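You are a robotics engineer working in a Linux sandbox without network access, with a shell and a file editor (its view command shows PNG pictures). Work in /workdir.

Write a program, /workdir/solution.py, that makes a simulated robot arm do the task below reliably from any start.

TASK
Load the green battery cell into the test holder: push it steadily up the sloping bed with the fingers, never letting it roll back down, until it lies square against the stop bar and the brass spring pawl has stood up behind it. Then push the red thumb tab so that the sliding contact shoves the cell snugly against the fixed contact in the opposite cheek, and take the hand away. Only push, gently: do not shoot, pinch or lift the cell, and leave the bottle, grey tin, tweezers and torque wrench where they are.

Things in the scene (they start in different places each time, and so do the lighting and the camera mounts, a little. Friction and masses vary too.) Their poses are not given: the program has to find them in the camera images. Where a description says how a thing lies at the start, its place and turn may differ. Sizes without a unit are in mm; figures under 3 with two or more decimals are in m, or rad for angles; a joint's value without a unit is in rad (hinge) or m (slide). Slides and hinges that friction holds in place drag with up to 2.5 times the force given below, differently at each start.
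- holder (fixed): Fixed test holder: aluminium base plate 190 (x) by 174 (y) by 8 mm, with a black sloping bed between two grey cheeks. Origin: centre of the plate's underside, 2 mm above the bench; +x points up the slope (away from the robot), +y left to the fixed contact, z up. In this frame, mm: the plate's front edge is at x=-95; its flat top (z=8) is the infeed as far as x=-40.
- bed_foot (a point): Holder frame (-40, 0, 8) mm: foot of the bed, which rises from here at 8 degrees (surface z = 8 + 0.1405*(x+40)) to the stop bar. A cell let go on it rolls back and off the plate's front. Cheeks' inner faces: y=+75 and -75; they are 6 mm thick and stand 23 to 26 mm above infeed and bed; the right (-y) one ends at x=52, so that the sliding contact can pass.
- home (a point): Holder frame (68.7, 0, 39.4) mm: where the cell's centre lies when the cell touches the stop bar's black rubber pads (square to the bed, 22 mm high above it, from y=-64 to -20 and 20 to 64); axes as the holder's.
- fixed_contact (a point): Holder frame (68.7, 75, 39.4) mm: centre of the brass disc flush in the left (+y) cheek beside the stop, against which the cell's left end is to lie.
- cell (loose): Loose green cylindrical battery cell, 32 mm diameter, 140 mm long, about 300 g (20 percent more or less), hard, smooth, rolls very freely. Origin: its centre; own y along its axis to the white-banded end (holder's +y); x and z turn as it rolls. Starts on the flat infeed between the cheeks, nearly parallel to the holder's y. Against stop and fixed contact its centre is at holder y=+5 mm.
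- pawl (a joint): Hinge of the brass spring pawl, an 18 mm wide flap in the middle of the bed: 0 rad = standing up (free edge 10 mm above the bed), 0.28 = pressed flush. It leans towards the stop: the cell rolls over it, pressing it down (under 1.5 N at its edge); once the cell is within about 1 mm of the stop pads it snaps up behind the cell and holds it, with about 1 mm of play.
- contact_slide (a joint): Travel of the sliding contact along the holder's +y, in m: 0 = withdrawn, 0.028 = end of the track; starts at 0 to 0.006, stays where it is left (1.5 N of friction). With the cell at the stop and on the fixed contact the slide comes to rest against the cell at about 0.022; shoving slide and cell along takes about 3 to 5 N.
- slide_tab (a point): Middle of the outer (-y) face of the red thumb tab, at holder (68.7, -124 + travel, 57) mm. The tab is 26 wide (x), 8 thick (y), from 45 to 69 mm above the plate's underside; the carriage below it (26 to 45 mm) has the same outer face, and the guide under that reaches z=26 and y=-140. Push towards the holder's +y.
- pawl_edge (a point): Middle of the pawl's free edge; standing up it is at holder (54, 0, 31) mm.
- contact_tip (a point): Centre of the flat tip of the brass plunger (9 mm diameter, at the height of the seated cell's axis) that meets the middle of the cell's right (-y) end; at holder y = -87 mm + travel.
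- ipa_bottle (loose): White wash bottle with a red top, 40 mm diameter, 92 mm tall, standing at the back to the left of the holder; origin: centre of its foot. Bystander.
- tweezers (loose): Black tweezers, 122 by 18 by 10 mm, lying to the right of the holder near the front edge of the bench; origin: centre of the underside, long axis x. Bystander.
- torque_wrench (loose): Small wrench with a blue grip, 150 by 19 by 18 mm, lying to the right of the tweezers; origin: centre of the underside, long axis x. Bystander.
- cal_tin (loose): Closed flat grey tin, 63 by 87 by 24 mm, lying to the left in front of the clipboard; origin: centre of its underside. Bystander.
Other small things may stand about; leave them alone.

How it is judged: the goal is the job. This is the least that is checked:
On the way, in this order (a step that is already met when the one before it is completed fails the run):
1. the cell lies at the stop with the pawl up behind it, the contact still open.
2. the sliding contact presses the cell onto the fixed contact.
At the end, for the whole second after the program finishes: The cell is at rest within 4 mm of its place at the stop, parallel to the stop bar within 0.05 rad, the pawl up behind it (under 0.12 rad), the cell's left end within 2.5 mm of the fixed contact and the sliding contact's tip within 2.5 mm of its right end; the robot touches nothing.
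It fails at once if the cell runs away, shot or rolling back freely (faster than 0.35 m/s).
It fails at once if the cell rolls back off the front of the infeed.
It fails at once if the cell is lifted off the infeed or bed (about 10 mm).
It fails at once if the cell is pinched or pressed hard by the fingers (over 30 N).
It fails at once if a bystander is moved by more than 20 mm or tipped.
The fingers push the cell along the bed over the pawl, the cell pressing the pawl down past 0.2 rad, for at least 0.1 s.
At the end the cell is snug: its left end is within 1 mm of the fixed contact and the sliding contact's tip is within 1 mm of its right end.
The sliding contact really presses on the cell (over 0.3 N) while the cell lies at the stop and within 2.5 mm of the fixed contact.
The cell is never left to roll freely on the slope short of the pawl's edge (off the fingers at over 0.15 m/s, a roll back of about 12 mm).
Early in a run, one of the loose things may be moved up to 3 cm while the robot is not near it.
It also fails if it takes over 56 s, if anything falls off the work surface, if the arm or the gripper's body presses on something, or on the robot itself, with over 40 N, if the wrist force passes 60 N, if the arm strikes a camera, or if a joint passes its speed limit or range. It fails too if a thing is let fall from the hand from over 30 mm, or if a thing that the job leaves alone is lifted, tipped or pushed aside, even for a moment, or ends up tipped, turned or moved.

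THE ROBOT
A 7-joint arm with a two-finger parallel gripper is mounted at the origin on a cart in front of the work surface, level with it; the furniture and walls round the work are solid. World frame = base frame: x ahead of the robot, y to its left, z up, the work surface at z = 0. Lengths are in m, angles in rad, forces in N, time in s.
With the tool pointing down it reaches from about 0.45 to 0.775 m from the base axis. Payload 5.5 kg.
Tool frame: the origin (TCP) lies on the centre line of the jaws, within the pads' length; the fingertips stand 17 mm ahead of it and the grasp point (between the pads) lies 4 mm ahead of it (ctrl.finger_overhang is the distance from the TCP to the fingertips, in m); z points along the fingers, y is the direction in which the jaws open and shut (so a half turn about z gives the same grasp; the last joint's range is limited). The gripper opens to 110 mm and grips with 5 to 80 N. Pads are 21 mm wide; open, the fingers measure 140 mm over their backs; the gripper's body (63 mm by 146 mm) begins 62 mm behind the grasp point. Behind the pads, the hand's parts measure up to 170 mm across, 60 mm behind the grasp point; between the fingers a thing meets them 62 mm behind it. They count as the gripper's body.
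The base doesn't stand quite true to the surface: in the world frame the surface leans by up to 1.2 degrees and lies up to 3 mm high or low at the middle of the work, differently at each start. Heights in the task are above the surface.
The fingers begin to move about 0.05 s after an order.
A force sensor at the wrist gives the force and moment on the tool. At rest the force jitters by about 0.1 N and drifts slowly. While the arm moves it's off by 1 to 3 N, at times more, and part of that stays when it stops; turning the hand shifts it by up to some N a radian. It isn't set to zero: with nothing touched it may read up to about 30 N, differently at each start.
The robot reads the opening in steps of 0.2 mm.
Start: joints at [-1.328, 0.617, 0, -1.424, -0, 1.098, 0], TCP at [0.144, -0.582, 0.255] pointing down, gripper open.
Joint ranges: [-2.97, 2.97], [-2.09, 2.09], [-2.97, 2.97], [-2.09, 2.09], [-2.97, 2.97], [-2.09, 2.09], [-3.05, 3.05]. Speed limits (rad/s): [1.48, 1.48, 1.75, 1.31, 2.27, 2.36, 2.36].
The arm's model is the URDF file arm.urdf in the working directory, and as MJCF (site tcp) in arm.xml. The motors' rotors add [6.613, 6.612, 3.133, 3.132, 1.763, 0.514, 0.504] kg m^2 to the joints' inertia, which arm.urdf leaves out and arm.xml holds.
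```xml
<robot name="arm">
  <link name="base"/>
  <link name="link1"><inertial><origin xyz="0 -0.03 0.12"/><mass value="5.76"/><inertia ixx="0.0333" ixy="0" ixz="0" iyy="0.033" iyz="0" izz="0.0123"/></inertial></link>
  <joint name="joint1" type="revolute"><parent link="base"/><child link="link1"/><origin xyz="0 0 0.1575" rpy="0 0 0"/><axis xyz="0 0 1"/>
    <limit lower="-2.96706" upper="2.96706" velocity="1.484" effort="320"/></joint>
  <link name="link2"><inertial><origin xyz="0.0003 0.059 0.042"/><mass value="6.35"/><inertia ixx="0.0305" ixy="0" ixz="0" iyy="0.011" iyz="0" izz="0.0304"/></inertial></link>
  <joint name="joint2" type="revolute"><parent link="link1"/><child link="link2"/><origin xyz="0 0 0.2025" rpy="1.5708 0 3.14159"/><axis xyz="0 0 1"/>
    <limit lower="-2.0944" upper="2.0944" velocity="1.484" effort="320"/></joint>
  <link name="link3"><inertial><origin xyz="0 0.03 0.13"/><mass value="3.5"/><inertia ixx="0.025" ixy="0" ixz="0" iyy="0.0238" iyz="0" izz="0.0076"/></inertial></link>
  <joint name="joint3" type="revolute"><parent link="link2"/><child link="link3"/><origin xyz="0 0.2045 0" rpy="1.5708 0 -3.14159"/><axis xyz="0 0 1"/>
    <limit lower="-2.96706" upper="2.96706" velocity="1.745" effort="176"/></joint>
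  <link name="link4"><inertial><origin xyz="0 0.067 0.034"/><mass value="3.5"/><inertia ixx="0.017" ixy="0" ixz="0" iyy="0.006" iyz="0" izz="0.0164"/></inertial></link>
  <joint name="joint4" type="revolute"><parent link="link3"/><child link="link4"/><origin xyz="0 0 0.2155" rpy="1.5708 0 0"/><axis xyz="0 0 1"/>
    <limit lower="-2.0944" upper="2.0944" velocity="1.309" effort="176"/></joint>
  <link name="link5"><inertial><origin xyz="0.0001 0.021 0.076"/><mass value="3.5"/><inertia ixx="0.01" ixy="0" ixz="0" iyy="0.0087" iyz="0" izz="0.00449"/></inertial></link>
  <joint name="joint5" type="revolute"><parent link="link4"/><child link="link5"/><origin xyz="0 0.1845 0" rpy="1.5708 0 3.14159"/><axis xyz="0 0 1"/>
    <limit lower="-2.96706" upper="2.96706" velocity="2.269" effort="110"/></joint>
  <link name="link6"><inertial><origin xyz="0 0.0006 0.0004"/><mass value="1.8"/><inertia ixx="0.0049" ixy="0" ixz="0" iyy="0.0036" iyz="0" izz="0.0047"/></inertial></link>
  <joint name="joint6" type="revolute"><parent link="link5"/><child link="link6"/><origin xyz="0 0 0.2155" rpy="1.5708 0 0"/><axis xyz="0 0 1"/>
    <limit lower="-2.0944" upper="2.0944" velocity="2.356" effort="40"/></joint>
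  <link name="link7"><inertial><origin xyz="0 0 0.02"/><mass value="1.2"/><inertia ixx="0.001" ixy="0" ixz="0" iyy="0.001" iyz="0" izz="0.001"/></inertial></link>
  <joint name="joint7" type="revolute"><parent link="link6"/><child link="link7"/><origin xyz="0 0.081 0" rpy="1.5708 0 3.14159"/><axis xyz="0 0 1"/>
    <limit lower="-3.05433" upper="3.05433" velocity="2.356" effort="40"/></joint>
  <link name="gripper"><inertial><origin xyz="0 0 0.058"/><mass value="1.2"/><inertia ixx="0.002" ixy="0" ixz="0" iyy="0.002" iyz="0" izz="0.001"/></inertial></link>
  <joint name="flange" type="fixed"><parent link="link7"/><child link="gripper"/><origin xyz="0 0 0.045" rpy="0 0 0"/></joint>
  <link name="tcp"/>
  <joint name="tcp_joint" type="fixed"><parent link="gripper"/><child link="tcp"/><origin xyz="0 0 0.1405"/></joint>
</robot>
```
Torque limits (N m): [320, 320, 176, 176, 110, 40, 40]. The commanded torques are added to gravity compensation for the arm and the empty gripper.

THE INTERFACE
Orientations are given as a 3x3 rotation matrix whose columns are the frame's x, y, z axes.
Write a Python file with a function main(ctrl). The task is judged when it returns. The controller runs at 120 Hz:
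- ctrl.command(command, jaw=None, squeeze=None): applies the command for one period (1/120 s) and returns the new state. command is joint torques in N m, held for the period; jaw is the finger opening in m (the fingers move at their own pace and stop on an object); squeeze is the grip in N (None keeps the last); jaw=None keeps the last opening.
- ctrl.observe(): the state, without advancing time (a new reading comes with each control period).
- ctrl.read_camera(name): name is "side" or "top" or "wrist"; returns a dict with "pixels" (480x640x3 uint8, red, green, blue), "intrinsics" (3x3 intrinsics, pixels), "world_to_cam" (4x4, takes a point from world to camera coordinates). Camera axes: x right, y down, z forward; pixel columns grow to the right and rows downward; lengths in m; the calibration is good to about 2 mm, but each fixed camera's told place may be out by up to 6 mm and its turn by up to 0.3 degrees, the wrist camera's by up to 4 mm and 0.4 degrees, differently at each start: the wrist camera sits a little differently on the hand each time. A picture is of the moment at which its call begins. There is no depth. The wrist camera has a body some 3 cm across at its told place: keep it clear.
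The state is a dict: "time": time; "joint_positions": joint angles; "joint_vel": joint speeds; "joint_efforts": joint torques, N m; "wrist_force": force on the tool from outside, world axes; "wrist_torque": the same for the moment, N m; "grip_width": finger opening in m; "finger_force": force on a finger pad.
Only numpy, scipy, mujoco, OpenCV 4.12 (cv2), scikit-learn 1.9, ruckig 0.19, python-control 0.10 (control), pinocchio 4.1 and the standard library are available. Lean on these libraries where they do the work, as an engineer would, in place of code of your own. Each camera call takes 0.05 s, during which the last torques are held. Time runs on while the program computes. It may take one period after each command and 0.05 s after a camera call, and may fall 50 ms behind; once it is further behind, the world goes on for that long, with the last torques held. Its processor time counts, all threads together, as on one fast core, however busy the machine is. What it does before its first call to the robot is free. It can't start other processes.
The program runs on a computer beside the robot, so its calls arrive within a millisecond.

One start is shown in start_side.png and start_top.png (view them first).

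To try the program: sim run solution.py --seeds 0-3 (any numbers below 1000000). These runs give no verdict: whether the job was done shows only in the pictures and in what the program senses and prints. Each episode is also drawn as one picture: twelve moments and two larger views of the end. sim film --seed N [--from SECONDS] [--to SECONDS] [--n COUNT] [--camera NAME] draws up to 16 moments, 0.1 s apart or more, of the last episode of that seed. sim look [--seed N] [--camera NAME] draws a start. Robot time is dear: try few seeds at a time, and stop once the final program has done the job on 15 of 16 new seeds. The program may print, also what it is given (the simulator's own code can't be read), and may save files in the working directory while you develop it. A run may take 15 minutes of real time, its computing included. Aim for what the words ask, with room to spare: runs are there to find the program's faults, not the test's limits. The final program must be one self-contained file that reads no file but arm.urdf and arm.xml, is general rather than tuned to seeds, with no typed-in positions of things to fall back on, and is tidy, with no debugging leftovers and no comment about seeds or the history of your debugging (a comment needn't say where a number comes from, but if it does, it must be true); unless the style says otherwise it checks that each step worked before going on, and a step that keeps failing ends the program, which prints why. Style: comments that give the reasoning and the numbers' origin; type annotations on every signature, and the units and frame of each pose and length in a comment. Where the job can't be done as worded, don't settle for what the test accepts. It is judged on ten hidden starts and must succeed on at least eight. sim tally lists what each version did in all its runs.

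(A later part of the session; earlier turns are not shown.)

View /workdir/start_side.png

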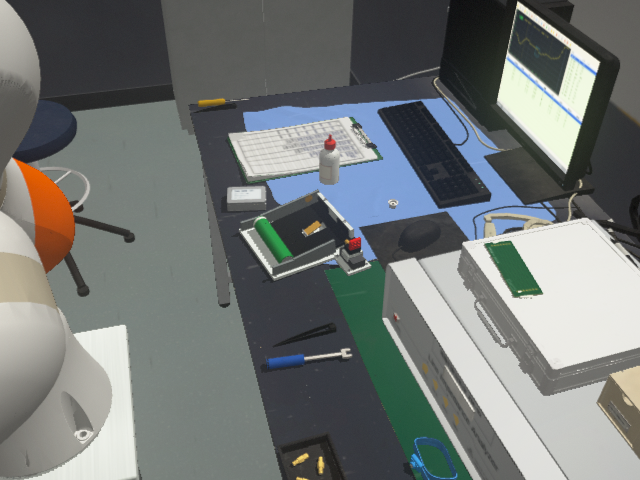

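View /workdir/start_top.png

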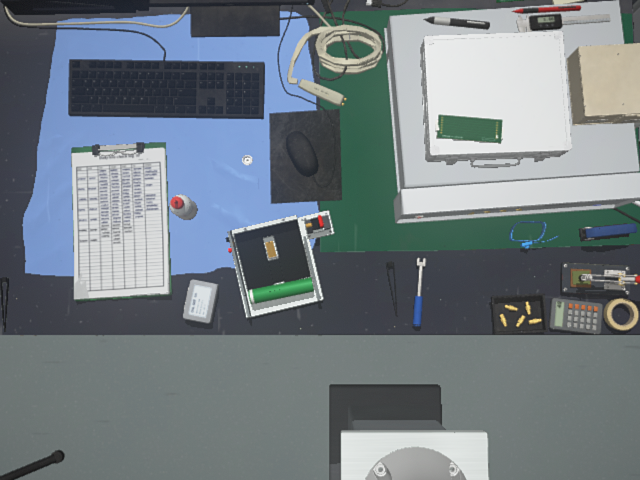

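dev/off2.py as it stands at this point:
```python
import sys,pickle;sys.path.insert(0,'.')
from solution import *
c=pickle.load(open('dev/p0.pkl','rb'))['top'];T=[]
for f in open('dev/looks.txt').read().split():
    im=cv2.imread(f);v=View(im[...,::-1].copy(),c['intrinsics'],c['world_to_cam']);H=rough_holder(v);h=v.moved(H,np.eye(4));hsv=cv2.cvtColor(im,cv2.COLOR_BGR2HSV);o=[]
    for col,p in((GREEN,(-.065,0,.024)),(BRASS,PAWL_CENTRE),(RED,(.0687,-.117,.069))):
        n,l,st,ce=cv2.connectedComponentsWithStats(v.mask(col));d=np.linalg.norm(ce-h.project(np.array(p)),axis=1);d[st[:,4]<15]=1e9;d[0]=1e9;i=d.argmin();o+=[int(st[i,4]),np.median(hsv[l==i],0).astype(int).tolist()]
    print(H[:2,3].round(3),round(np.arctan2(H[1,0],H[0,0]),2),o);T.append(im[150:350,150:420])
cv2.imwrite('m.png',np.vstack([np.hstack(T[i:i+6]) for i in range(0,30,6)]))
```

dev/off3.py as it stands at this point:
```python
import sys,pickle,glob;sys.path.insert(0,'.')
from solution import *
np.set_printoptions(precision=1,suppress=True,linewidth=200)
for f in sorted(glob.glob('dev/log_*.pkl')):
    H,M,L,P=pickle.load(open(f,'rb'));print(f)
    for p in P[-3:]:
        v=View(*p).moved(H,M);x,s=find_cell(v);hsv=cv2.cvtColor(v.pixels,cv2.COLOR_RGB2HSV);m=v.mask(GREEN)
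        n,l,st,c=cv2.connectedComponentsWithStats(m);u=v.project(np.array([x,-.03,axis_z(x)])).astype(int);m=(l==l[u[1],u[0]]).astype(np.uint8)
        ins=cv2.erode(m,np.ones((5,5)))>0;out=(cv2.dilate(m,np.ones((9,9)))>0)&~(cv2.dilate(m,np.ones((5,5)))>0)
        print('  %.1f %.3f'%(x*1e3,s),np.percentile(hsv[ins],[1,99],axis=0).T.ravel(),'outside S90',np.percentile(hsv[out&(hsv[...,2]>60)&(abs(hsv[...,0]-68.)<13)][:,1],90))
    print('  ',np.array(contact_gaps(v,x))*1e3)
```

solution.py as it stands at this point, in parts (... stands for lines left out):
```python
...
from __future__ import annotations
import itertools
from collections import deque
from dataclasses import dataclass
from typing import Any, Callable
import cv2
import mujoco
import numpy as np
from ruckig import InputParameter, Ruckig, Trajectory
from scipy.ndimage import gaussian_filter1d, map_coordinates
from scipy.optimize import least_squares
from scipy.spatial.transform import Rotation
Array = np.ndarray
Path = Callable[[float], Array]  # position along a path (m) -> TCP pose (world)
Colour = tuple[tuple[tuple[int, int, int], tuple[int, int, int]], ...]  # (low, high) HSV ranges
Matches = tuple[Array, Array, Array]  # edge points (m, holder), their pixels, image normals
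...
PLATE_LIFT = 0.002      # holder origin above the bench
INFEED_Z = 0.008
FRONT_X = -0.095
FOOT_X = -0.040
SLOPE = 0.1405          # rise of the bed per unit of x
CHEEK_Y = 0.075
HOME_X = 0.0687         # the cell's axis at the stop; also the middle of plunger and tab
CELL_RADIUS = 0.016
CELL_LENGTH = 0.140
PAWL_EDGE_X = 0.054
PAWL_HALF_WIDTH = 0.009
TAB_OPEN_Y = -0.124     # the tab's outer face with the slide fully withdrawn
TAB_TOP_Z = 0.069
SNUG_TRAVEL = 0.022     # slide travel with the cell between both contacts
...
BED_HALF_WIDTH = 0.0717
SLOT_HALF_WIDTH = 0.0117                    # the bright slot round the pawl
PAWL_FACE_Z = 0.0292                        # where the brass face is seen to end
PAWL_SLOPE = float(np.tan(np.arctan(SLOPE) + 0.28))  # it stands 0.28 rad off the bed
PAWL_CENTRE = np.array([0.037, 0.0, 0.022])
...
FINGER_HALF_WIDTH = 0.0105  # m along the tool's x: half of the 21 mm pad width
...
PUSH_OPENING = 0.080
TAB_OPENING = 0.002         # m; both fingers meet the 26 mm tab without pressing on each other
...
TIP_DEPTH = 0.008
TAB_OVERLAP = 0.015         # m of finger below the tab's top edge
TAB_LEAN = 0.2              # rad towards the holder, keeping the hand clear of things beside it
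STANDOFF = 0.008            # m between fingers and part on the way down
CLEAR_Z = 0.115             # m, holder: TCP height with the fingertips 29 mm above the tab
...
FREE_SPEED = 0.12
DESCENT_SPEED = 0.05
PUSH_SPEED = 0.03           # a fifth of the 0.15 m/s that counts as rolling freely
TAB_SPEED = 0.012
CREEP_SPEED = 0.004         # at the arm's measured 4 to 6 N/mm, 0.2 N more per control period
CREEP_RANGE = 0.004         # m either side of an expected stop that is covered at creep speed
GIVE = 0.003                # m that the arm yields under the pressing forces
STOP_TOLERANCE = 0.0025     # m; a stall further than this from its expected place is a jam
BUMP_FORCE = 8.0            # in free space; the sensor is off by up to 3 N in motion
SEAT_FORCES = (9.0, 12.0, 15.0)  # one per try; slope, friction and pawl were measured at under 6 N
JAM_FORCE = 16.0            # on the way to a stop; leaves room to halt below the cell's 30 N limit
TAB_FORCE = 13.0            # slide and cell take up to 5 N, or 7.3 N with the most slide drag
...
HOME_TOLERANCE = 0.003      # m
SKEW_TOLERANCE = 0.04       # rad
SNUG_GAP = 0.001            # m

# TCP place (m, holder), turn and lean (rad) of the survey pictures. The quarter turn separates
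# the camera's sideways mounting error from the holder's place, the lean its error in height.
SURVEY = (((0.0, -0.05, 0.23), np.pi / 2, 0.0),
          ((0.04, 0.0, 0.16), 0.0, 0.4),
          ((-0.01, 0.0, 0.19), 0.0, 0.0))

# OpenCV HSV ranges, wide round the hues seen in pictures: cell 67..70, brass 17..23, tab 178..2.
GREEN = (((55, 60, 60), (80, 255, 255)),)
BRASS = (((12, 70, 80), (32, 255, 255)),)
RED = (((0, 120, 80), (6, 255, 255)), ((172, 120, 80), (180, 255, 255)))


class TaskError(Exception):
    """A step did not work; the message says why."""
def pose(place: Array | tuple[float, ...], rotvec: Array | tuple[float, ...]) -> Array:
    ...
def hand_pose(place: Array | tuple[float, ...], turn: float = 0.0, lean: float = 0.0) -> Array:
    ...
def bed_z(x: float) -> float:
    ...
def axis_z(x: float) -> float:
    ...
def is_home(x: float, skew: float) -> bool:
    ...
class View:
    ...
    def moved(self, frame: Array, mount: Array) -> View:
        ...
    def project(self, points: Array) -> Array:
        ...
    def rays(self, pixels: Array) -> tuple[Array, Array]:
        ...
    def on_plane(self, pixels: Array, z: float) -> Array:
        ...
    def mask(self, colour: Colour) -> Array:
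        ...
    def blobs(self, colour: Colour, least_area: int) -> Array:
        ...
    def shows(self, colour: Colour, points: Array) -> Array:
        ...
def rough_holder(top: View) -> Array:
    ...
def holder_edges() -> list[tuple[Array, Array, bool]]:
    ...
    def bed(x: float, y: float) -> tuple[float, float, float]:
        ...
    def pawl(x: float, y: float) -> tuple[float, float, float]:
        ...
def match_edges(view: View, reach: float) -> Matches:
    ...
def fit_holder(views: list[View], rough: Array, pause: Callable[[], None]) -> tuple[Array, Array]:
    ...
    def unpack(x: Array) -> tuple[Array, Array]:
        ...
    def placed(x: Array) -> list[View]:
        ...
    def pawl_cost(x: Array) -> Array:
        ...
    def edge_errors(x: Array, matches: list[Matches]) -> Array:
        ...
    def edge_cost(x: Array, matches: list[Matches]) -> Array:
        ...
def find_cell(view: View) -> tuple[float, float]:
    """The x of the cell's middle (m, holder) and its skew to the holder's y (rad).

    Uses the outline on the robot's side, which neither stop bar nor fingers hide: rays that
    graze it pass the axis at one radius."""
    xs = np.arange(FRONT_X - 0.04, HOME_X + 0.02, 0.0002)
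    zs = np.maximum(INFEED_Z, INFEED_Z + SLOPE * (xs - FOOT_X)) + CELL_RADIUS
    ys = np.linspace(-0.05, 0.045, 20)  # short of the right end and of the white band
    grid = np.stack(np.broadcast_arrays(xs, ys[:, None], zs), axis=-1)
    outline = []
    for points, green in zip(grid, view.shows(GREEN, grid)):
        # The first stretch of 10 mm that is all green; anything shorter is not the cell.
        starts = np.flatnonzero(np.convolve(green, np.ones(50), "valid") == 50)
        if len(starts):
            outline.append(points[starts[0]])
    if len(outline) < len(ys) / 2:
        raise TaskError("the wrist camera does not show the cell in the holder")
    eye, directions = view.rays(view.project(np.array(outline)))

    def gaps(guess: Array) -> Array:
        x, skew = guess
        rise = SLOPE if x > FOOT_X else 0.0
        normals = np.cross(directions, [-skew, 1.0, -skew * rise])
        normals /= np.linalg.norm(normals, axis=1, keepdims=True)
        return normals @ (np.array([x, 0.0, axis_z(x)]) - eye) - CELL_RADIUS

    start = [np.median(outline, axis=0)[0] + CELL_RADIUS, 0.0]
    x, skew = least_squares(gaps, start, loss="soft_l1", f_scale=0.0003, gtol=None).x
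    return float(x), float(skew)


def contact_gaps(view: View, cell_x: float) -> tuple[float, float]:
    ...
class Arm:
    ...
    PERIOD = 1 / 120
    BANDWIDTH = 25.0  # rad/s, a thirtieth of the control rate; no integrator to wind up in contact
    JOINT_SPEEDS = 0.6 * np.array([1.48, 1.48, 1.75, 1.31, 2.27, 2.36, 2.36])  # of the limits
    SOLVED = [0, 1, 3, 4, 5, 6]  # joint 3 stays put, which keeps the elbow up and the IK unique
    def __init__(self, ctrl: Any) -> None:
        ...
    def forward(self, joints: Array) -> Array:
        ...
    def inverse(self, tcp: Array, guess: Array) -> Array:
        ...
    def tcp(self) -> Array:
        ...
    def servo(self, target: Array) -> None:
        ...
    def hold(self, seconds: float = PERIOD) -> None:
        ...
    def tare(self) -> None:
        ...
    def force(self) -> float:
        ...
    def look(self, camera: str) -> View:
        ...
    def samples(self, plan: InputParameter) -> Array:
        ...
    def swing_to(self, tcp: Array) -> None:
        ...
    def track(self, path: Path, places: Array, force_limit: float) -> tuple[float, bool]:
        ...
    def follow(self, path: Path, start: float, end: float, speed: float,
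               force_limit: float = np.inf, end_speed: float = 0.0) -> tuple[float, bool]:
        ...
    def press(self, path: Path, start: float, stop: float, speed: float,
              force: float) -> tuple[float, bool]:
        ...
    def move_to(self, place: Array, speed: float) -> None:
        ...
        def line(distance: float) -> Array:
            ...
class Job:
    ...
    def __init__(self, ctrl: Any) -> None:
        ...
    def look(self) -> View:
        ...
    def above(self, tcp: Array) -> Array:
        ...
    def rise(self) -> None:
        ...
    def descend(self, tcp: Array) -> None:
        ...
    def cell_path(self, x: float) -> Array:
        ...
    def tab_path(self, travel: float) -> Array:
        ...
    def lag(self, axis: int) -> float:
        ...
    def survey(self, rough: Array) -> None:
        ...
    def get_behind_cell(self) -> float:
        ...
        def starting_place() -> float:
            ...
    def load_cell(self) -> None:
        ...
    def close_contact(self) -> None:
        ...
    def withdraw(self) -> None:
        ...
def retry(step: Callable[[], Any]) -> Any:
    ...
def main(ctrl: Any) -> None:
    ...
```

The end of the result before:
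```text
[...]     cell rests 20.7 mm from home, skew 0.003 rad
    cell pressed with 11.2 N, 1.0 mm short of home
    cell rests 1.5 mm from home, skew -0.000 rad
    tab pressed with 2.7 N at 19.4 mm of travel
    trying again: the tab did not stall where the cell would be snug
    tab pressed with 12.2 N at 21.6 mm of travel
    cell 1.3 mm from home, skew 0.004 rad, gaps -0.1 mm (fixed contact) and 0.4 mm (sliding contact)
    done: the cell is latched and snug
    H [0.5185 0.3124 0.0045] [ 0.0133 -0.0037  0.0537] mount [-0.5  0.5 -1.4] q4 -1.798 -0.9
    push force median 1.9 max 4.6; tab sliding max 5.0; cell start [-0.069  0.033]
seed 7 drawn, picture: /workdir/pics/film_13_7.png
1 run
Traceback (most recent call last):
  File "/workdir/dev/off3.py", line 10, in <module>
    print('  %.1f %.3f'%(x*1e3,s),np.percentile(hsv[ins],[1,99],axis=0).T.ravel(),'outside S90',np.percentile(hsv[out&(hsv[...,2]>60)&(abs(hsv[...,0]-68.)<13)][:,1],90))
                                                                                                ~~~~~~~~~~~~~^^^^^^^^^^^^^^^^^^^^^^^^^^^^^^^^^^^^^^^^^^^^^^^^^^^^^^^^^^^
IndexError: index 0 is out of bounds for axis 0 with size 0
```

```bash
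cd /workdir; python3 - <<'E'
s=open('solution.py').read()
def rep(a,b):
    global s
    assert s.count(a)==1,a
    s=s.replace(a,b)
rep("cell 67..70, brass 17..23, tab 178..2.","cell 63..75, brass 17..23, tab 178..2.\n# Glare tints the bed beside the cell to a saturation of about 55; the cell itself has 95 or more.")
rep("(55, 60, 60)","(55, 75, 60)")
rep('''        # The first stretch of 10 mm that is all green; anything shorter is not the cell.
        starts = np.flatnonzero(np.convolve(green, np.ones(50), "valid") == 50)
''','''        # The first green point with mostly green for 10 mm on: specks and highlights do not count.
        share = np.convolve(green, np.ones(50) / 50, "valid")
        starts = np.flatnonzero(green[:len(share)] & (share > 0.8))
''')
open('solution.py','w').write(s)
E
sed -i "s/,'outside S90'.*$/)/" dev/off3.py; python3 dev/off3.py | cut -c1-16 | tr '\n' ' '; python3 dev/off2.py | wc -l; awk 'length>100{print FILENAME": "FNR}' solution.py; sim run solution.py --seeds 100-107
```

```text
dev/log_490_264.   -52.5 -0.014 [   67.0 0.004 [ 6   67.0 -0.003 [     [0.2 0.2] dev/log_498_257.   -68.5 -0.010 [   67.0 0.000 [ 6   67.2 -0.000 [     [0.2 0.3] dev/log_499_288.   -61.1 -0.034 [   67.5 0.002 [ 6   67.4 0.002 [ 6    [-0.   0.1] dev/log_514_251.   -73.7 -0.035 [   67.4 0.000 [ 6   67.1 0.006 [ 6    [-0.   0.1] dev/log_518_312.   48.0 0.003 [ 6   67.2 -0.000 [    67.4 0.004 [ 6    [-0.1  0.4] dev/log_540_288.   -61.7 -0.047 [   67.0 0.001 [ 6   67.6 -0.002 [     [-0.1  0.5] dev/log_550_246.   -74.6 -0.048 [   67.3 -0.001 [    67.6 -0.003 [     [0.1 0.2] 30
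seed 100: ran (33.53 s)
  peaks (forces smoothed over 0.04 s; joint_speed as a share of its limit): {'wrist_N': 12.78, 'joint_speed': 0.6}
  printed:
    holder fit: 246 of 270 edge points within a pixel
    cell pressed with 8.2 N, 0.9 mm short of home
    cell rests 1.7 mm from home, skew 0.000 rad
    tab pressed with 12.4 N at 22.1 mm of travel
    cell 1.5 mm from home, skew 0.003 rad, gaps -0.1 mm (fixed contact) and 0.0 mm (sliding contact)
    done: the cell is latched and snug
seed 101: ran (34.1 s)
  peaks (forces smoothed over 0.04 s; joint_speed as a share of its limit): {'wrist_N': 12.62, 'joint_speed': 0.6}
  printed:
    holder fit: 270 of 270 edge points within a pixel
    cell pressed with 8.2 N, 0.9 mm short of home
    cell rests 1.7 mm from home, skew 0.000 rad
    tab pressed with 12.6 N at 21.8 mm of travel
    cell 1.6 mm from home, skew 0.006 rad, gaps 0.1 mm (fixed contact) and 0.1 mm (sliding contact)
    done: the cell is latched and snug
seed 102: ran (33.75 s)
  peaks (forces smoothed over 0.04 s; joint_speed as a share of its limit): {'wrist_N': 12.36, 'joint_speed': 0.6}
  printed:
    holder fit: 267 of 270 edge points within a pixel
    cell pressed with 8.2 N, 0.9 mm short of home
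    cell rests 1.3 mm from home, skew 0.001 rad
    tab pressed with 12.3 N at 21.9 mm of travel
    cell 1.3 mm from home, skew -0.003 rad, gaps 0.2 mm (fixed contact) and 0.0 mm (sliding contact)
    done: the cell is latched and snug
seed 103: ran (33.62 s)
  peaks (forces smoothed over 0.04 s; joint_speed as a share of its limit): {'wrist_N': 12.55, 'joint_speed': 0.6}
  printed:
    holder fit: 269 of 270 edge points within a pixel
    cell pressed with 8.4 N, 0.9 mm short of home
    cell rests 1.6 mm from home, skew -0.000 rad
    tab pressed with 12.2 N at 22.0 mm of travel
    cell 1.3 mm from home, skew 0.000 rad, gaps -0.0 mm (fixed contact) and 0.6 mm (sliding contact)
    done: the cell is latched and snug
seed 104: ran (34.01 s)
  peaks (forces smoothed over 0.04 s; joint_speed as a share of its limit): {'wrist_N': 12.38, 'joint_speed': 0.6}
  printed:
    holder fit: 270 of 270 edge points within a pixel
    cell pressed with 8.2 N, 0.8 mm short of home
    cell rests 1.8 mm from home, skew 0.001 rad
    tab pressed with 12.5 N at 21.7 mm of travel
    cell 1.6 mm from home, skew -0.000 rad, gaps -0.1 mm (fixed contact) and 0.4 mm (sliding contact)
    done: the cell is latched and snug
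seed 105: ran (34.02 s)
  peaks (forces smoothed over 0.04 s; joint_speed as a share of its limit): {'wrist_N': 12.82, 'joint_speed': 0.6}
  printed:
    holder fit: 266 of 270 edge points within a pixel
    cell pressed with 8.1 N, 0.8 mm short of home
    cell rests 1.5 mm from home, skew 0.006 rad
    tab pressed with 12.3 N at 21.9 mm of travel
    cell 2.0 mm from home, skew 0.006 rad, gaps -0.0 mm (fixed contact) and 0.7 mm (sliding contact)
    done: the cell is latched and snug
seed 106: ran (33.69 s)
  peaks (forces smoothed over 0.04 s; joint_speed as a share of its limit): {'wrist_N': 12.41, 'joint_speed': 0.6}
  printed:
    holder fit: 258 of 270 edge points within a pixel
    cell pressed with 8.6 N, 0.9 mm short of home
    cell rests 1.5 mm from home, skew 0.003 rad
    tab pressed with 12.3 N at 22.0 mm of travel
    cell 1.6 mm from home, skew -0.000 rad, gaps -0.0 mm (fixed contact) and 0.5 mm (sliding contact)
    done: the cell is latched and snug
seed 107: ran (34.04 s)
  peaks (forces smoothed over 0.04 s; joint_speed as a share of its limit): {'wrist_N': 12.59, 'joint_speed': 0.6}
  printed:
    holder fit: 262 of 270 edge points within a pixel
    cell pressed with 8.5 N, 0.6 mm short of home
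    cell rests 2.1 mm from home, skew -0.000 rad
    tab pressed with 12.3 N at 22.0 mm of travel
    cell 2.0 mm from home, skew 0.004 rad, gaps 0.1 mm (fixed contact) and 0.5 mm (sliding contact)
    done: the cell is latched and snug
seed 100 drawn, picture: /workdir/pics/film_21_100.png
seed 101 drawn, picture: /workdir/pics/film_21_101.png
seed 102 drawn, picture: /workdir/pics/film_21_102.png
seed 103 drawn, picture: /workdir/pics/film_21_103.png
seed 104 drawn, picture: /workdir/pics/film_21_104.png
seed 105 drawn, picture: /workdir/pics/film_21_105.png
seed 106 drawn, picture: /workdir/pics/film_21_106.png
seed 107 drawn, picture: /workdir/pics/film_21_107.png
8 run
```

```bash
cd /workdir; python3 - <<'E'
import pickle,cv2,numpy as np,sys
from solution import *
T=[]
for f in ('540_288','518_312','514_251'):
    H,M,L,P=pickle.load(open(f'dev/log_{f}.pkl','rb'));v=View(*P[-1]).moved(H,M);u=v.project(np.array([.067,-.065,.045])).astype(int)
    T.append(cv2.resize(v.pixels[u[1]-48:u[1]+48,u[0]-25:u[0]+35],None,fx=8,fy=8,interpolation=cv2.INTER_NEAREST))
cv2.imwrite('z.png',np.hstack(T)[...,::-1])
E
sim film --seed 105 --from 24 --to 33 --n 12 --camera wrist
```

View /workdir/z.png

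```text
picture: /workdir/pics/part_0_105.png
```

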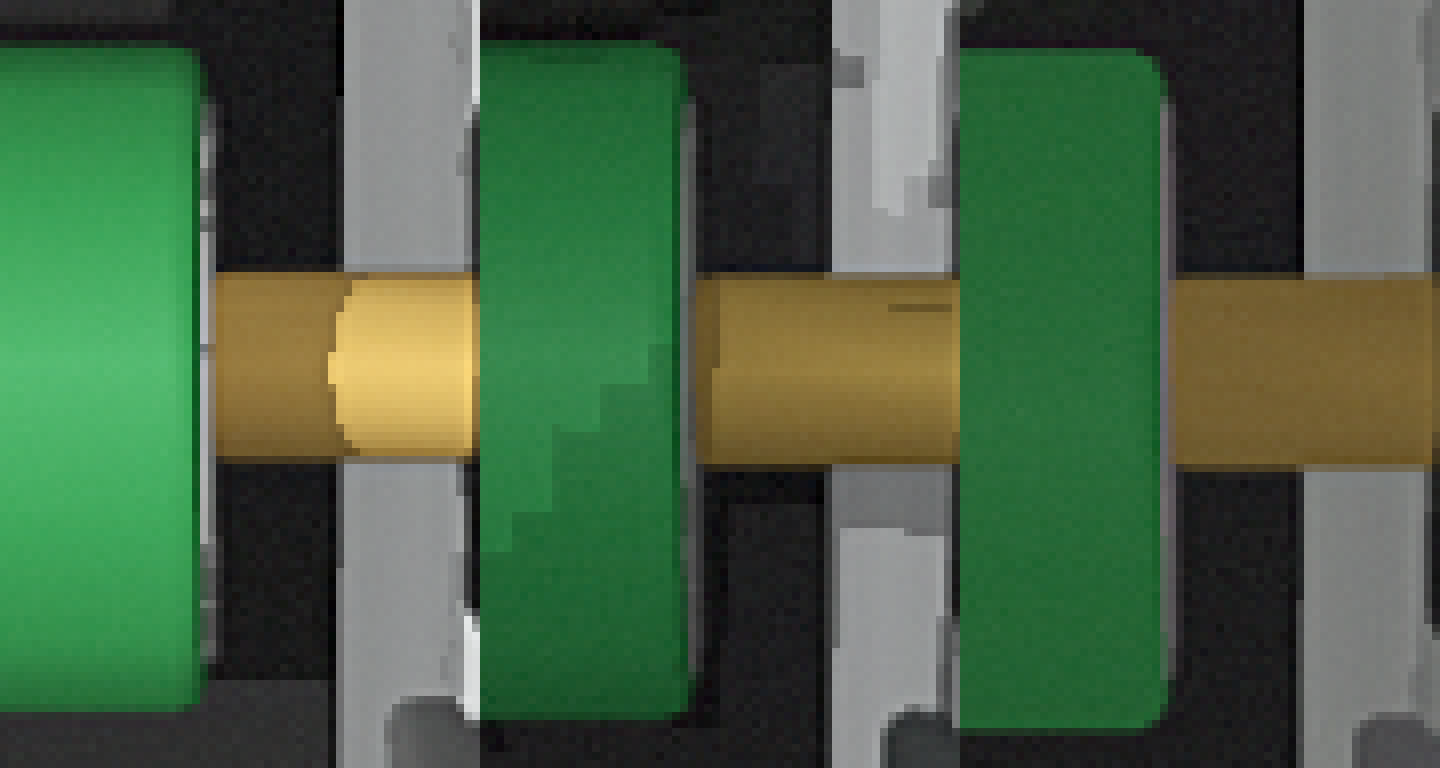

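```bash
cd /workdir; sim run solution.py --seeds 108-115 | grep -v drawn; sim tally; python3 - <<'E'
import cv2,glob,numpy as np
T=[]
for s in range(100,116):
    im=cv2.imread(sorted(glob.glob(f'pics/film_*_{s}.png'))[-1]);T.append(cv2.resize(im[675:1010,100:600],None,fx=.9,fy=.9))
cv2.imwrite('m.png',np.vstack([np.hstack(T[i:i+4]) for i in range(0,16,4)]))
E
```

View /workdir/m.png

```text
seed 108: ran (34.11 s)
  peaks (forces smoothed over 0.04 s; joint_speed as a share of its limit): {'wrist_N': 12.36, 'joint_speed': 0.6}
  printed:
    holder fit: 268 of 270 edge points within a pixel
    cell pressed with 8.5 N, 1.0 mm short of home
    cell rests 1.7 mm from home, skew -0.000 rad
    tab pressed with 12.4 N at 22.0 mm of travel
    cell 1.2 mm from home, skew 0.003 rad, gaps -0.3 mm (fixed contact) and 0.5 mm (sliding contact)
    done: the cell is latched and snug
seed 109: ran (33.91 s)
  peaks (forces smoothed over 0.04 s; joint_speed as a share of its limit): {'wrist_N': 12.7, 'joint_speed': 0.6}
  printed:
    holder fit: 256 of 270 edge points within a pixel
    cell pressed with 8.7 N, 0.9 mm short of home
    cell rests 2.0 mm from home, skew -0.003 rad
    tab pressed with 12.0 N at 22.2 mm of travel
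    cell 1.1 mm from home, skew 0.003 rad, gaps -0.2 mm (fixed contact) and 0.4 mm (sliding contact)
    done: the cell is latched and snug
seed 110: ran (34.0 s)
  peaks (forces smoothed over 0.04 s; joint_speed as a share of its limit): {'wrist_N': 12.9, 'joint_speed': 0.6}
  printed:
    holder fit: 270 of 270 edge points within a pixel
    cell pressed with 7.9 N, 0.9 mm short of home
    cell rests 2.1 mm from home, skew 0.001 rad
    tab pressed with 12.2 N at 22.0 mm of travel
    cell 1.8 mm from home, skew -0.000 rad, gaps -0.1 mm (fixed contact) and 0.4 mm (sliding contact)
    done: the cell is latched and snug
seed 111: ran (33.87 s)
  peaks (forces smoothed over 0.04 s; joint_speed as a share of its limit): {'wrist_N': 12.61, 'joint_speed': 0.6}
  printed:
    holder fit: 266 of 270 edge points within a pixel
    cell pressed with 8.3 N, 0.7 mm short of home
    cell rests 1.8 mm from home, skew 0.003 rad
    tab pressed with 12.5 N at 21.9 mm of travel
    cell 2.2 mm from home, skew 0.002 rad, gaps -0.2 mm (fixed contact) and 0.5 mm (sliding contact)
    done: the cell is latched and snug
seed 112: ran (34.43 s)
  peaks (forces smoothed over 0.04 s; joint_speed as a share of its limit): {'wrist_N': 12.64, 'joint_speed': 0.6}
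  printed:
    holder fit: 270 of 270 edge points within a pixel
    cell pressed with 8.3 N, 0.8 mm short of home
    cell rests 1.6 mm from home, skew 0.003 rad
    tab pressed with 12.2 N at 21.8 mm of travel
    cell 2.0 mm from home, skew -0.003 rad, gaps 0.2 mm (fixed contact) and 0.2 mm (sliding contact)
    done: the cell is latched and snug
seed 113: ran (34.06 s)
  peaks (forces smoothed over 0.04 s; joint_speed as a share of its limit): {'wrist_N': 12.83, 'joint_speed': 0.6}
  printed:
    holder fit: 268 of 270 edge points within a pixel
    cell pressed with 8.4 N, 1.0 mm short of home
    cell rests 1.6 mm from home, skew -0.000 rad
    tab pressed with 12.1 N at 21.8 mm of travel
    cell 1.4 mm from home, skew 0.003 rad, gaps -0.1 mm (fixed contact) and 0.4 mm (sliding contact)
    done: the cell is latched and snug
seed 114: ran (33.62 s)
  peaks (forces smoothed over 0.04 s; joint_speed as a share of its limit): {'wrist_N': 12.4, 'joint_speed': 0.6}
  printed:
    holder fit: 269 of 270 edge points within a pixel
    cell pressed with 8.2 N, 0.7 mm short of home
    cell rests 1.6 mm from home, skew 0.000 rad
    tab pressed with 12.3 N at 22.0 mm of travel
    cell 1.4 mm from home, skew 0.000 rad, gaps -0.1 mm (fixed contact) and 0.1 mm (sliding contact)
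    done: the cell is latched and snug
seed 115: ran (34.58 s)
  peaks (forces smoothed over 0.04 s; joint_speed as a share of its limit): {'wrist_N': 12.52, 'joint_speed': 0.6}
  printed:
    holder fit: 268 of 270 edge points within a pixel
    cell pressed with 8.2 N, 0.7 mm short of home
    cell rests 1.9 mm from home, skew -0.000 rad
    tab pressed with 12.5 N at 22.1 mm of travel
    cell 1.3 mm from home, skew 0.000 rad, gaps 0.1 mm (fixed contact) and 0.1 mm (sliding contact)
    done: the cell is latched and snug
8 run
version 1, dev/p0.py: 1 runs, on seeds 1; peak wrist force 0 N, highest fall 0 mm, largest shift of a thing to be left alone 0 mm
version 2, dev/p1.py: 2 runs, on seeds 1-2; peak wrist force 3 N, highest fall 0 mm, largest shift of a thing to be left alone 0 mm
version 3, dev/p2.py: 3 runs, on seeds 3-5; peak wrist force 3 N, highest fall 0 mm, largest shift of a thing to be left alone 0 mm
version 4, dev/logged.py: 1 runs, on seeds 1; peak wrist force 12 N, highest fall 0 mm, largest shift of a thing to be left alone 0 mm
version 5, dev/logged.py: 5 runs, on seeds 2-6; peak wrist force 13 N, highest fall 0 mm, largest shift of a thing to be left alone 0 mm
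version 6, dev/fault.py: 1 runs, on seeds 7; peak wrist force 12 N, highest fall 0 mm, largest shift of a thing to be left alone 0 mm
version 7, solution.py as it stands: 16 runs, on seeds 100-115; peak wrist force 13 N, highest fall 0 mm, largest shift of a thing to be left alone 0 mm
```

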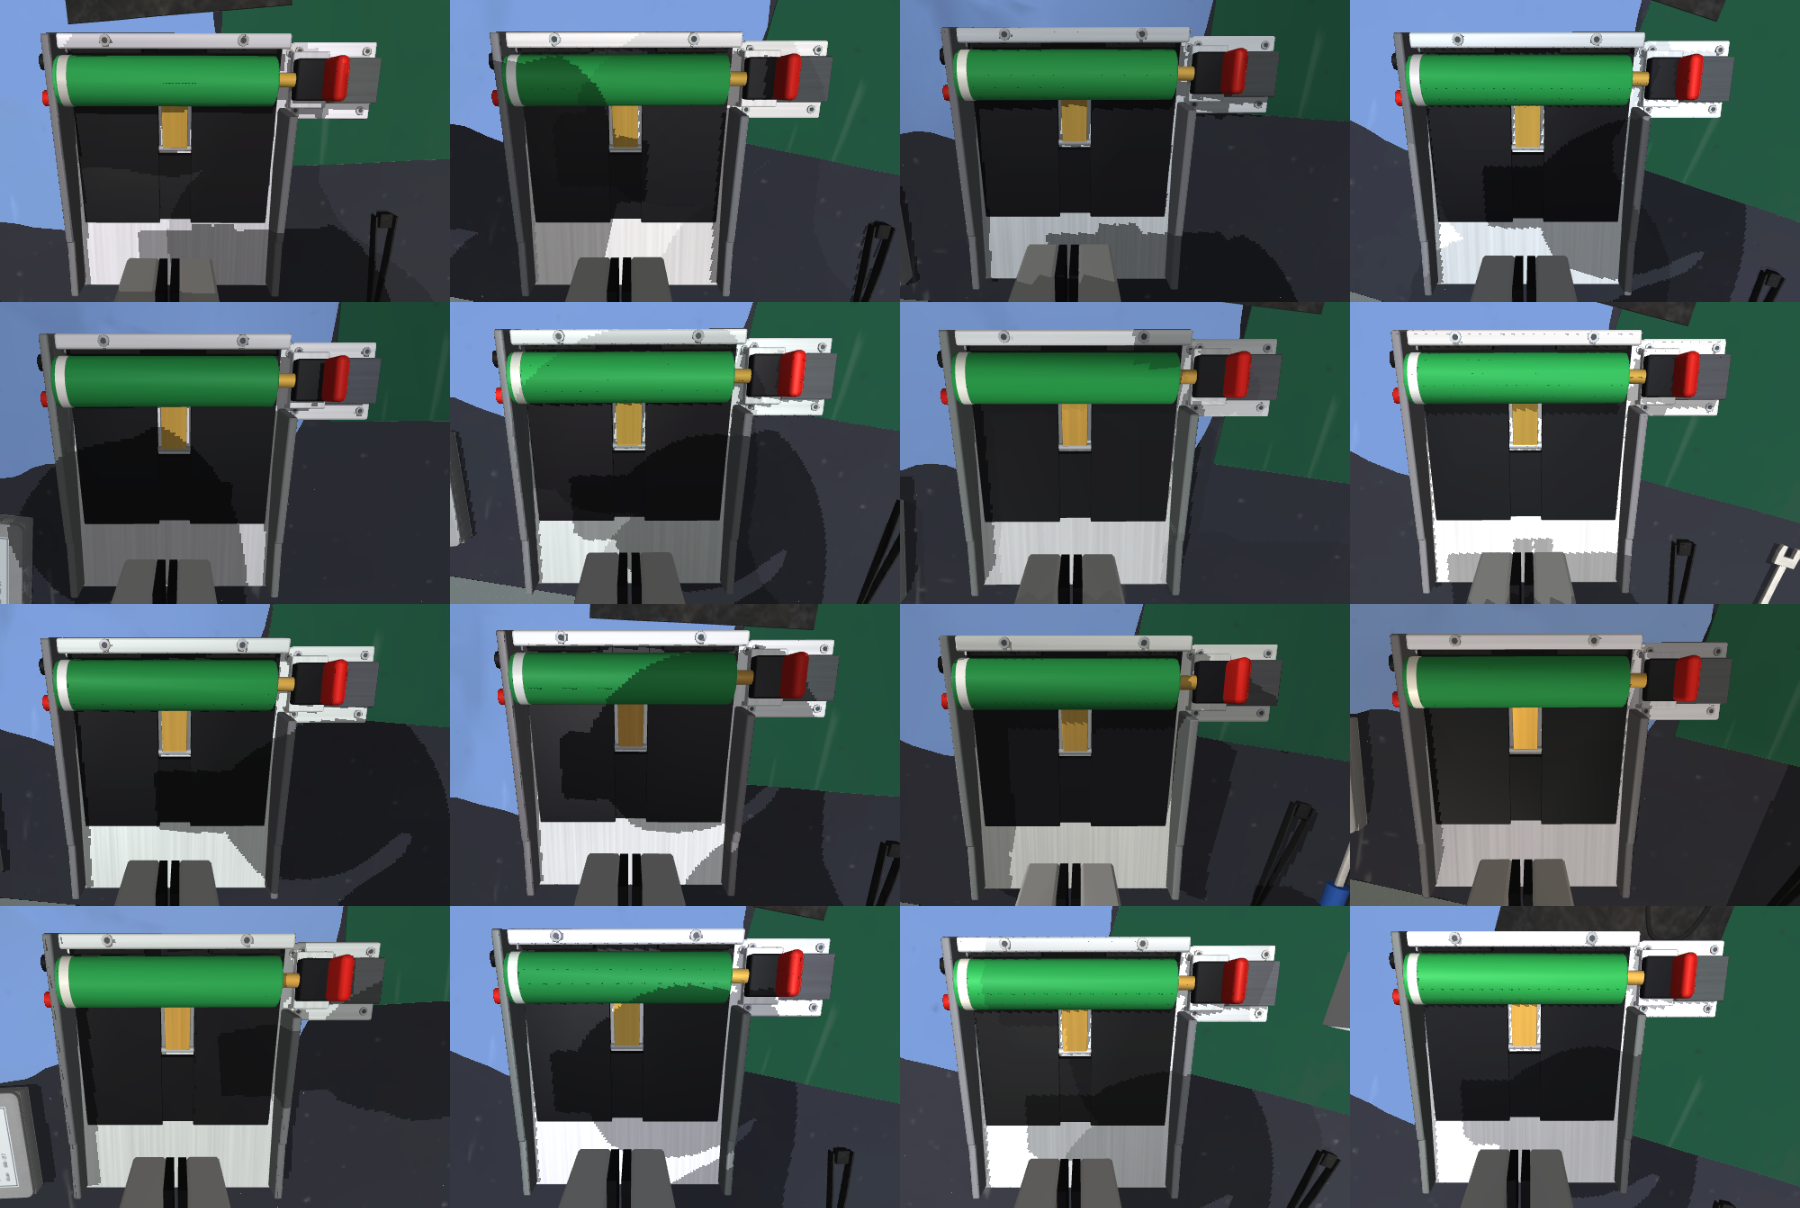

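```bash
cd /workdir; python3 - <<'E'
import pickle,glob,numpy as np
from solution import *
for f in sorted(glob.glob('dev/log_*.pkl')):
    H,M,L,P=pickle.load(open(f,'rb'));v=View(*P[-1] ).moved(H,M)
    ys=np.arange(-.02,.02,.00005);o=[]
    for x in np.arange(.038,.0455,.001):
        z=PAWL_FACE_Z-PAWL_SLOPE*(PAWL_EDGE_X-x);b=v.shows(BRASS,np.stack(np.broadcast_arrays(x,ys,z),-1))
        eye=v.rays(np.zeros((1,2)))[0];dy=ys[b].max()-.009   # far top edge; a lower pawl shifts it towards the camera
        o.append(-dy*(eye[2]-z)/(.009-eye[1])/((x-.021)*1.09))
    print(f,'pawl angle ~ %.3f rad'%np.median(o))
E
sim tally solution.py; sed -n 1,110p solution.py
```

```text
dev/log_490_264.pkl pawl angle ~ -0.099 rad
dev/log_498_257.pkl pawl angle ~ -0.074 rad
dev/log_499_288.pkl pawl angle ~ -0.096 rad
dev/log_514_251.pkl pawl angle ~ -0.107 rad
dev/log_518_312.pkl pawl angle ~ -0.090 rad
dev/log_540_288.pkl pawl angle ~ -0.091 rad
dev/log_550_246.pkl pawl angle ~ -0.088 rad
version 1, dev/p0.py: 1 runs, on seeds 1; peak wrist force 0 N, highest fall 0 mm, largest shift of a thing to be left alone 0 mm
version 2, dev/p1.py: 2 runs, on seeds 1-2; peak wrist force 3 N, highest fall 0 mm, largest shift of a thing to be left alone 0 mm
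version 3, dev/p2.py: 3 runs, on seeds 3-5; peak wrist force 3 N, highest fall 0 mm, largest shift of a thing to be left alone 0 mm
version 4, dev/logged.py: 1 runs, on seeds 1; peak wrist force 12 N, highest fall 0 mm, largest shift of a thing to be left alone 0 mm
version 5, dev/logged.py: 5 runs, on seeds 2-6; peak wrist force 13 N, highest fall 0 mm, largest shift of a thing to be left alone 0 mm
version 6, dev/fault.py: 1 runs, on seeds 7; peak wrist force 12 N, highest fall 0 mm, largest shift of a thing to be left alone 0 mm
version 7, solution.py as it stands: 16 runs, on seeds 100-115; peak wrist force 13 N, highest fall 0 mm, largest shift of a thing to be left alone 0 mm
"""Roll the battery cell up the test holder until the pawl latches, then close the sliding contact.

1. The top camera finds the holder to about a centimetre.
2. Three wrist pictures fix the holder, and the wrist camera's own mount, to about a millimetre.
3. The sides of the two spread fingers roll the cell up to the stop, which is found by force.
4. The fingers give way a little, and a picture shows whether the pawl holds the cell.
5. The closed fingers push the tab until it stalls, and a last picture shows whether all is snug.

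Units are m, rad, N and s. "World" is the robot's base frame. "Holder" is the task's holder
frame (x up the slope, y towards the fixed contact, z up). A pose is a 4x4 matrix.
"""
from __future__ import annotations

import itertools
from collections import deque
from dataclasses import dataclass
from typing import Any, Callable

import cv2
import mujoco
import numpy as np
from ruckig import InputParameter, Ruckig, Trajectory
from scipy.ndimage import gaussian_filter1d, map_coordinates
from scipy.optimize import least_squares
from scipy.spatial.transform import Rotation

Array = np.ndarray
Path = Callable[[float], Array]  # position along a path (m) -> TCP pose (world)
Colour = tuple[tuple[tuple[int, int, int], tuple[int, int, int]], ...]  # (low, high) HSV ranges
Matches = tuple[Array, Array, Array]  # edge points (m, holder), their pixels, image normals

# ---- Holder and cell, from the task description (m, holder frame) ----
PLATE_LIFT = 0.002      # holder origin above the bench
INFEED_Z = 0.008
FRONT_X = -0.095
FOOT_X = -0.040
SLOPE = 0.1405          # rise of the bed per unit of x
CHEEK_Y = 0.075
HOME_X = 0.0687         # the cell's axis at the stop; also the middle of plunger and tab
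CELL_RADIUS = 0.016
CELL_LENGTH = 0.140
PAWL_EDGE_X = 0.054
PAWL_HALF_WIDTH = 0.009
TAB_OPEN_Y = -0.124     # the tab's outer face with the slide fully withdrawn
TAB_TOP_Z = 0.069
SNUG_TRAVEL = 0.022     # slide travel with the cell between both contacts

# ---- Holder details that the description leaves out, fitted to wrist pictures (m, holder) ----
BED_HALF_WIDTH = 0.0717
SLOT_HALF_WIDTH = 0.0117                    # the bright slot round the pawl
PAWL_FACE_Z = 0.0292                        # where the brass face is seen to end
PAWL_SLOPE = float(np.tan(np.arctan(SLOPE) + 0.28))  # it stands 0.28 rad off the bed
PAWL_CENTRE = np.array([0.037, 0.0, 0.022])

# ---- Hand ----
FINGER_HALF_WIDTH = 0.0105  # m along the tool's x: half of the 21 mm pad width
# Fingers (15 mm thick) at y = 40..55 mm: opposite the stop pads (20..64), so that pressing
# squares the cell, and 20 mm clear of the cheeks.
PUSH_OPENING = 0.080
TAB_OPENING = 0.002         # m; both fingers meet the 26 mm tab without pressing on each other
# Fingertips half a radius below the cell's axis: the flat sides meet its widest point, so they
# neither lift it nor ride over it, with 8 mm to spare there and above the bed.
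TIP_DEPTH = 0.008
TAB_OVERLAP = 0.015         # m of finger below the tab's top edge
TAB_LEAN = 0.2              # rad towards the holder, keeping the hand clear of things beside it
STANDOFF = 0.008            # m between fingers and part on the way down
CLEAR_Z = 0.115             # m, holder: TCP height with the fingertips 29 mm above the tab

# ---- Speeds (m/s) and forces (N) ----
FREE_SPEED = 0.12
DESCENT_SPEED = 0.05
PUSH_SPEED = 0.03           # a fifth of the 0.15 m/s that counts as rolling freely
TAB_SPEED = 0.012
CREEP_SPEED = 0.004         # at the arm's measured 4 to 6 N/mm, 0.2 N more per control period
CREEP_RANGE = 0.004         # m either side of an expected stop that is covered at creep speed
GIVE = 0.003                # m that the arm yields under the pressing forces
STOP_TOLERANCE = 0.0025     # m; a stall further than this from its expected place is a jam
BUMP_FORCE = 8.0            # in free space; the sensor is off by up to 3 N in motion
SEAT_FORCES = (9.0, 12.0, 15.0)  # one per try; slope, friction and pawl were measured at under 6 N
JAM_FORCE = 16.0            # on the way to a stop; leaves room to halt below the cell's 30 N limit
TAB_FORCE = 13.0            # slide and cell take up to 5 N, or 7.3 N with the most slide drag

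# ---- What counts as done: the task's 4 mm and 0.05 rad less a margin, and its 1 mm ----
HOME_TOLERANCE = 0.003      # m
SKEW_TOLERANCE = 0.04       # rad
SNUG_GAP = 0.001            # m

# TCP place (m, holder), turn and lean (rad) of the survey pictures. The quarter turn separates
# the camera's sideways mounting error from the holder's place, the lean its error in height.
SURVEY = (((0.0, -0.05, 0.23), np.pi / 2, 0.0),
          ((0.04, 0.0, 0.16), 0.0, 0.4),
          ((-0.01, 0.0, 0.19), 0.0, 0.0))

# OpenCV HSV ranges, wide round the hues seen in pictures: cell 63..75, brass 17..23, tab 178..2.
# Glare tints the bed beside the cell to a saturation of about 55; the cell itself has 95 or more.
GREEN = (((55, 75, 60), (80, 255, 255)),)
BRASS = (((12, 70, 80), (32, 255, 255)),)
RED = (((0, 120, 80), (6, 255, 255)), ((172, 120, 80), (180, 255, 255)))


class TaskError(Exception):
    """A step did not work; the message says why."""


# --------------------------------------------------------------------------- geometry

def pose(place: Array | tuple[float, ...], rotvec: Array | tuple[float, ...]) -> Array:
    """Pose from a translation (m) and a rotation vector (rad)."""
    matrix = np.eye(4)
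    matrix[:3, :3] = Rotation.from_rotvec(rotvec).as_matrix()
```

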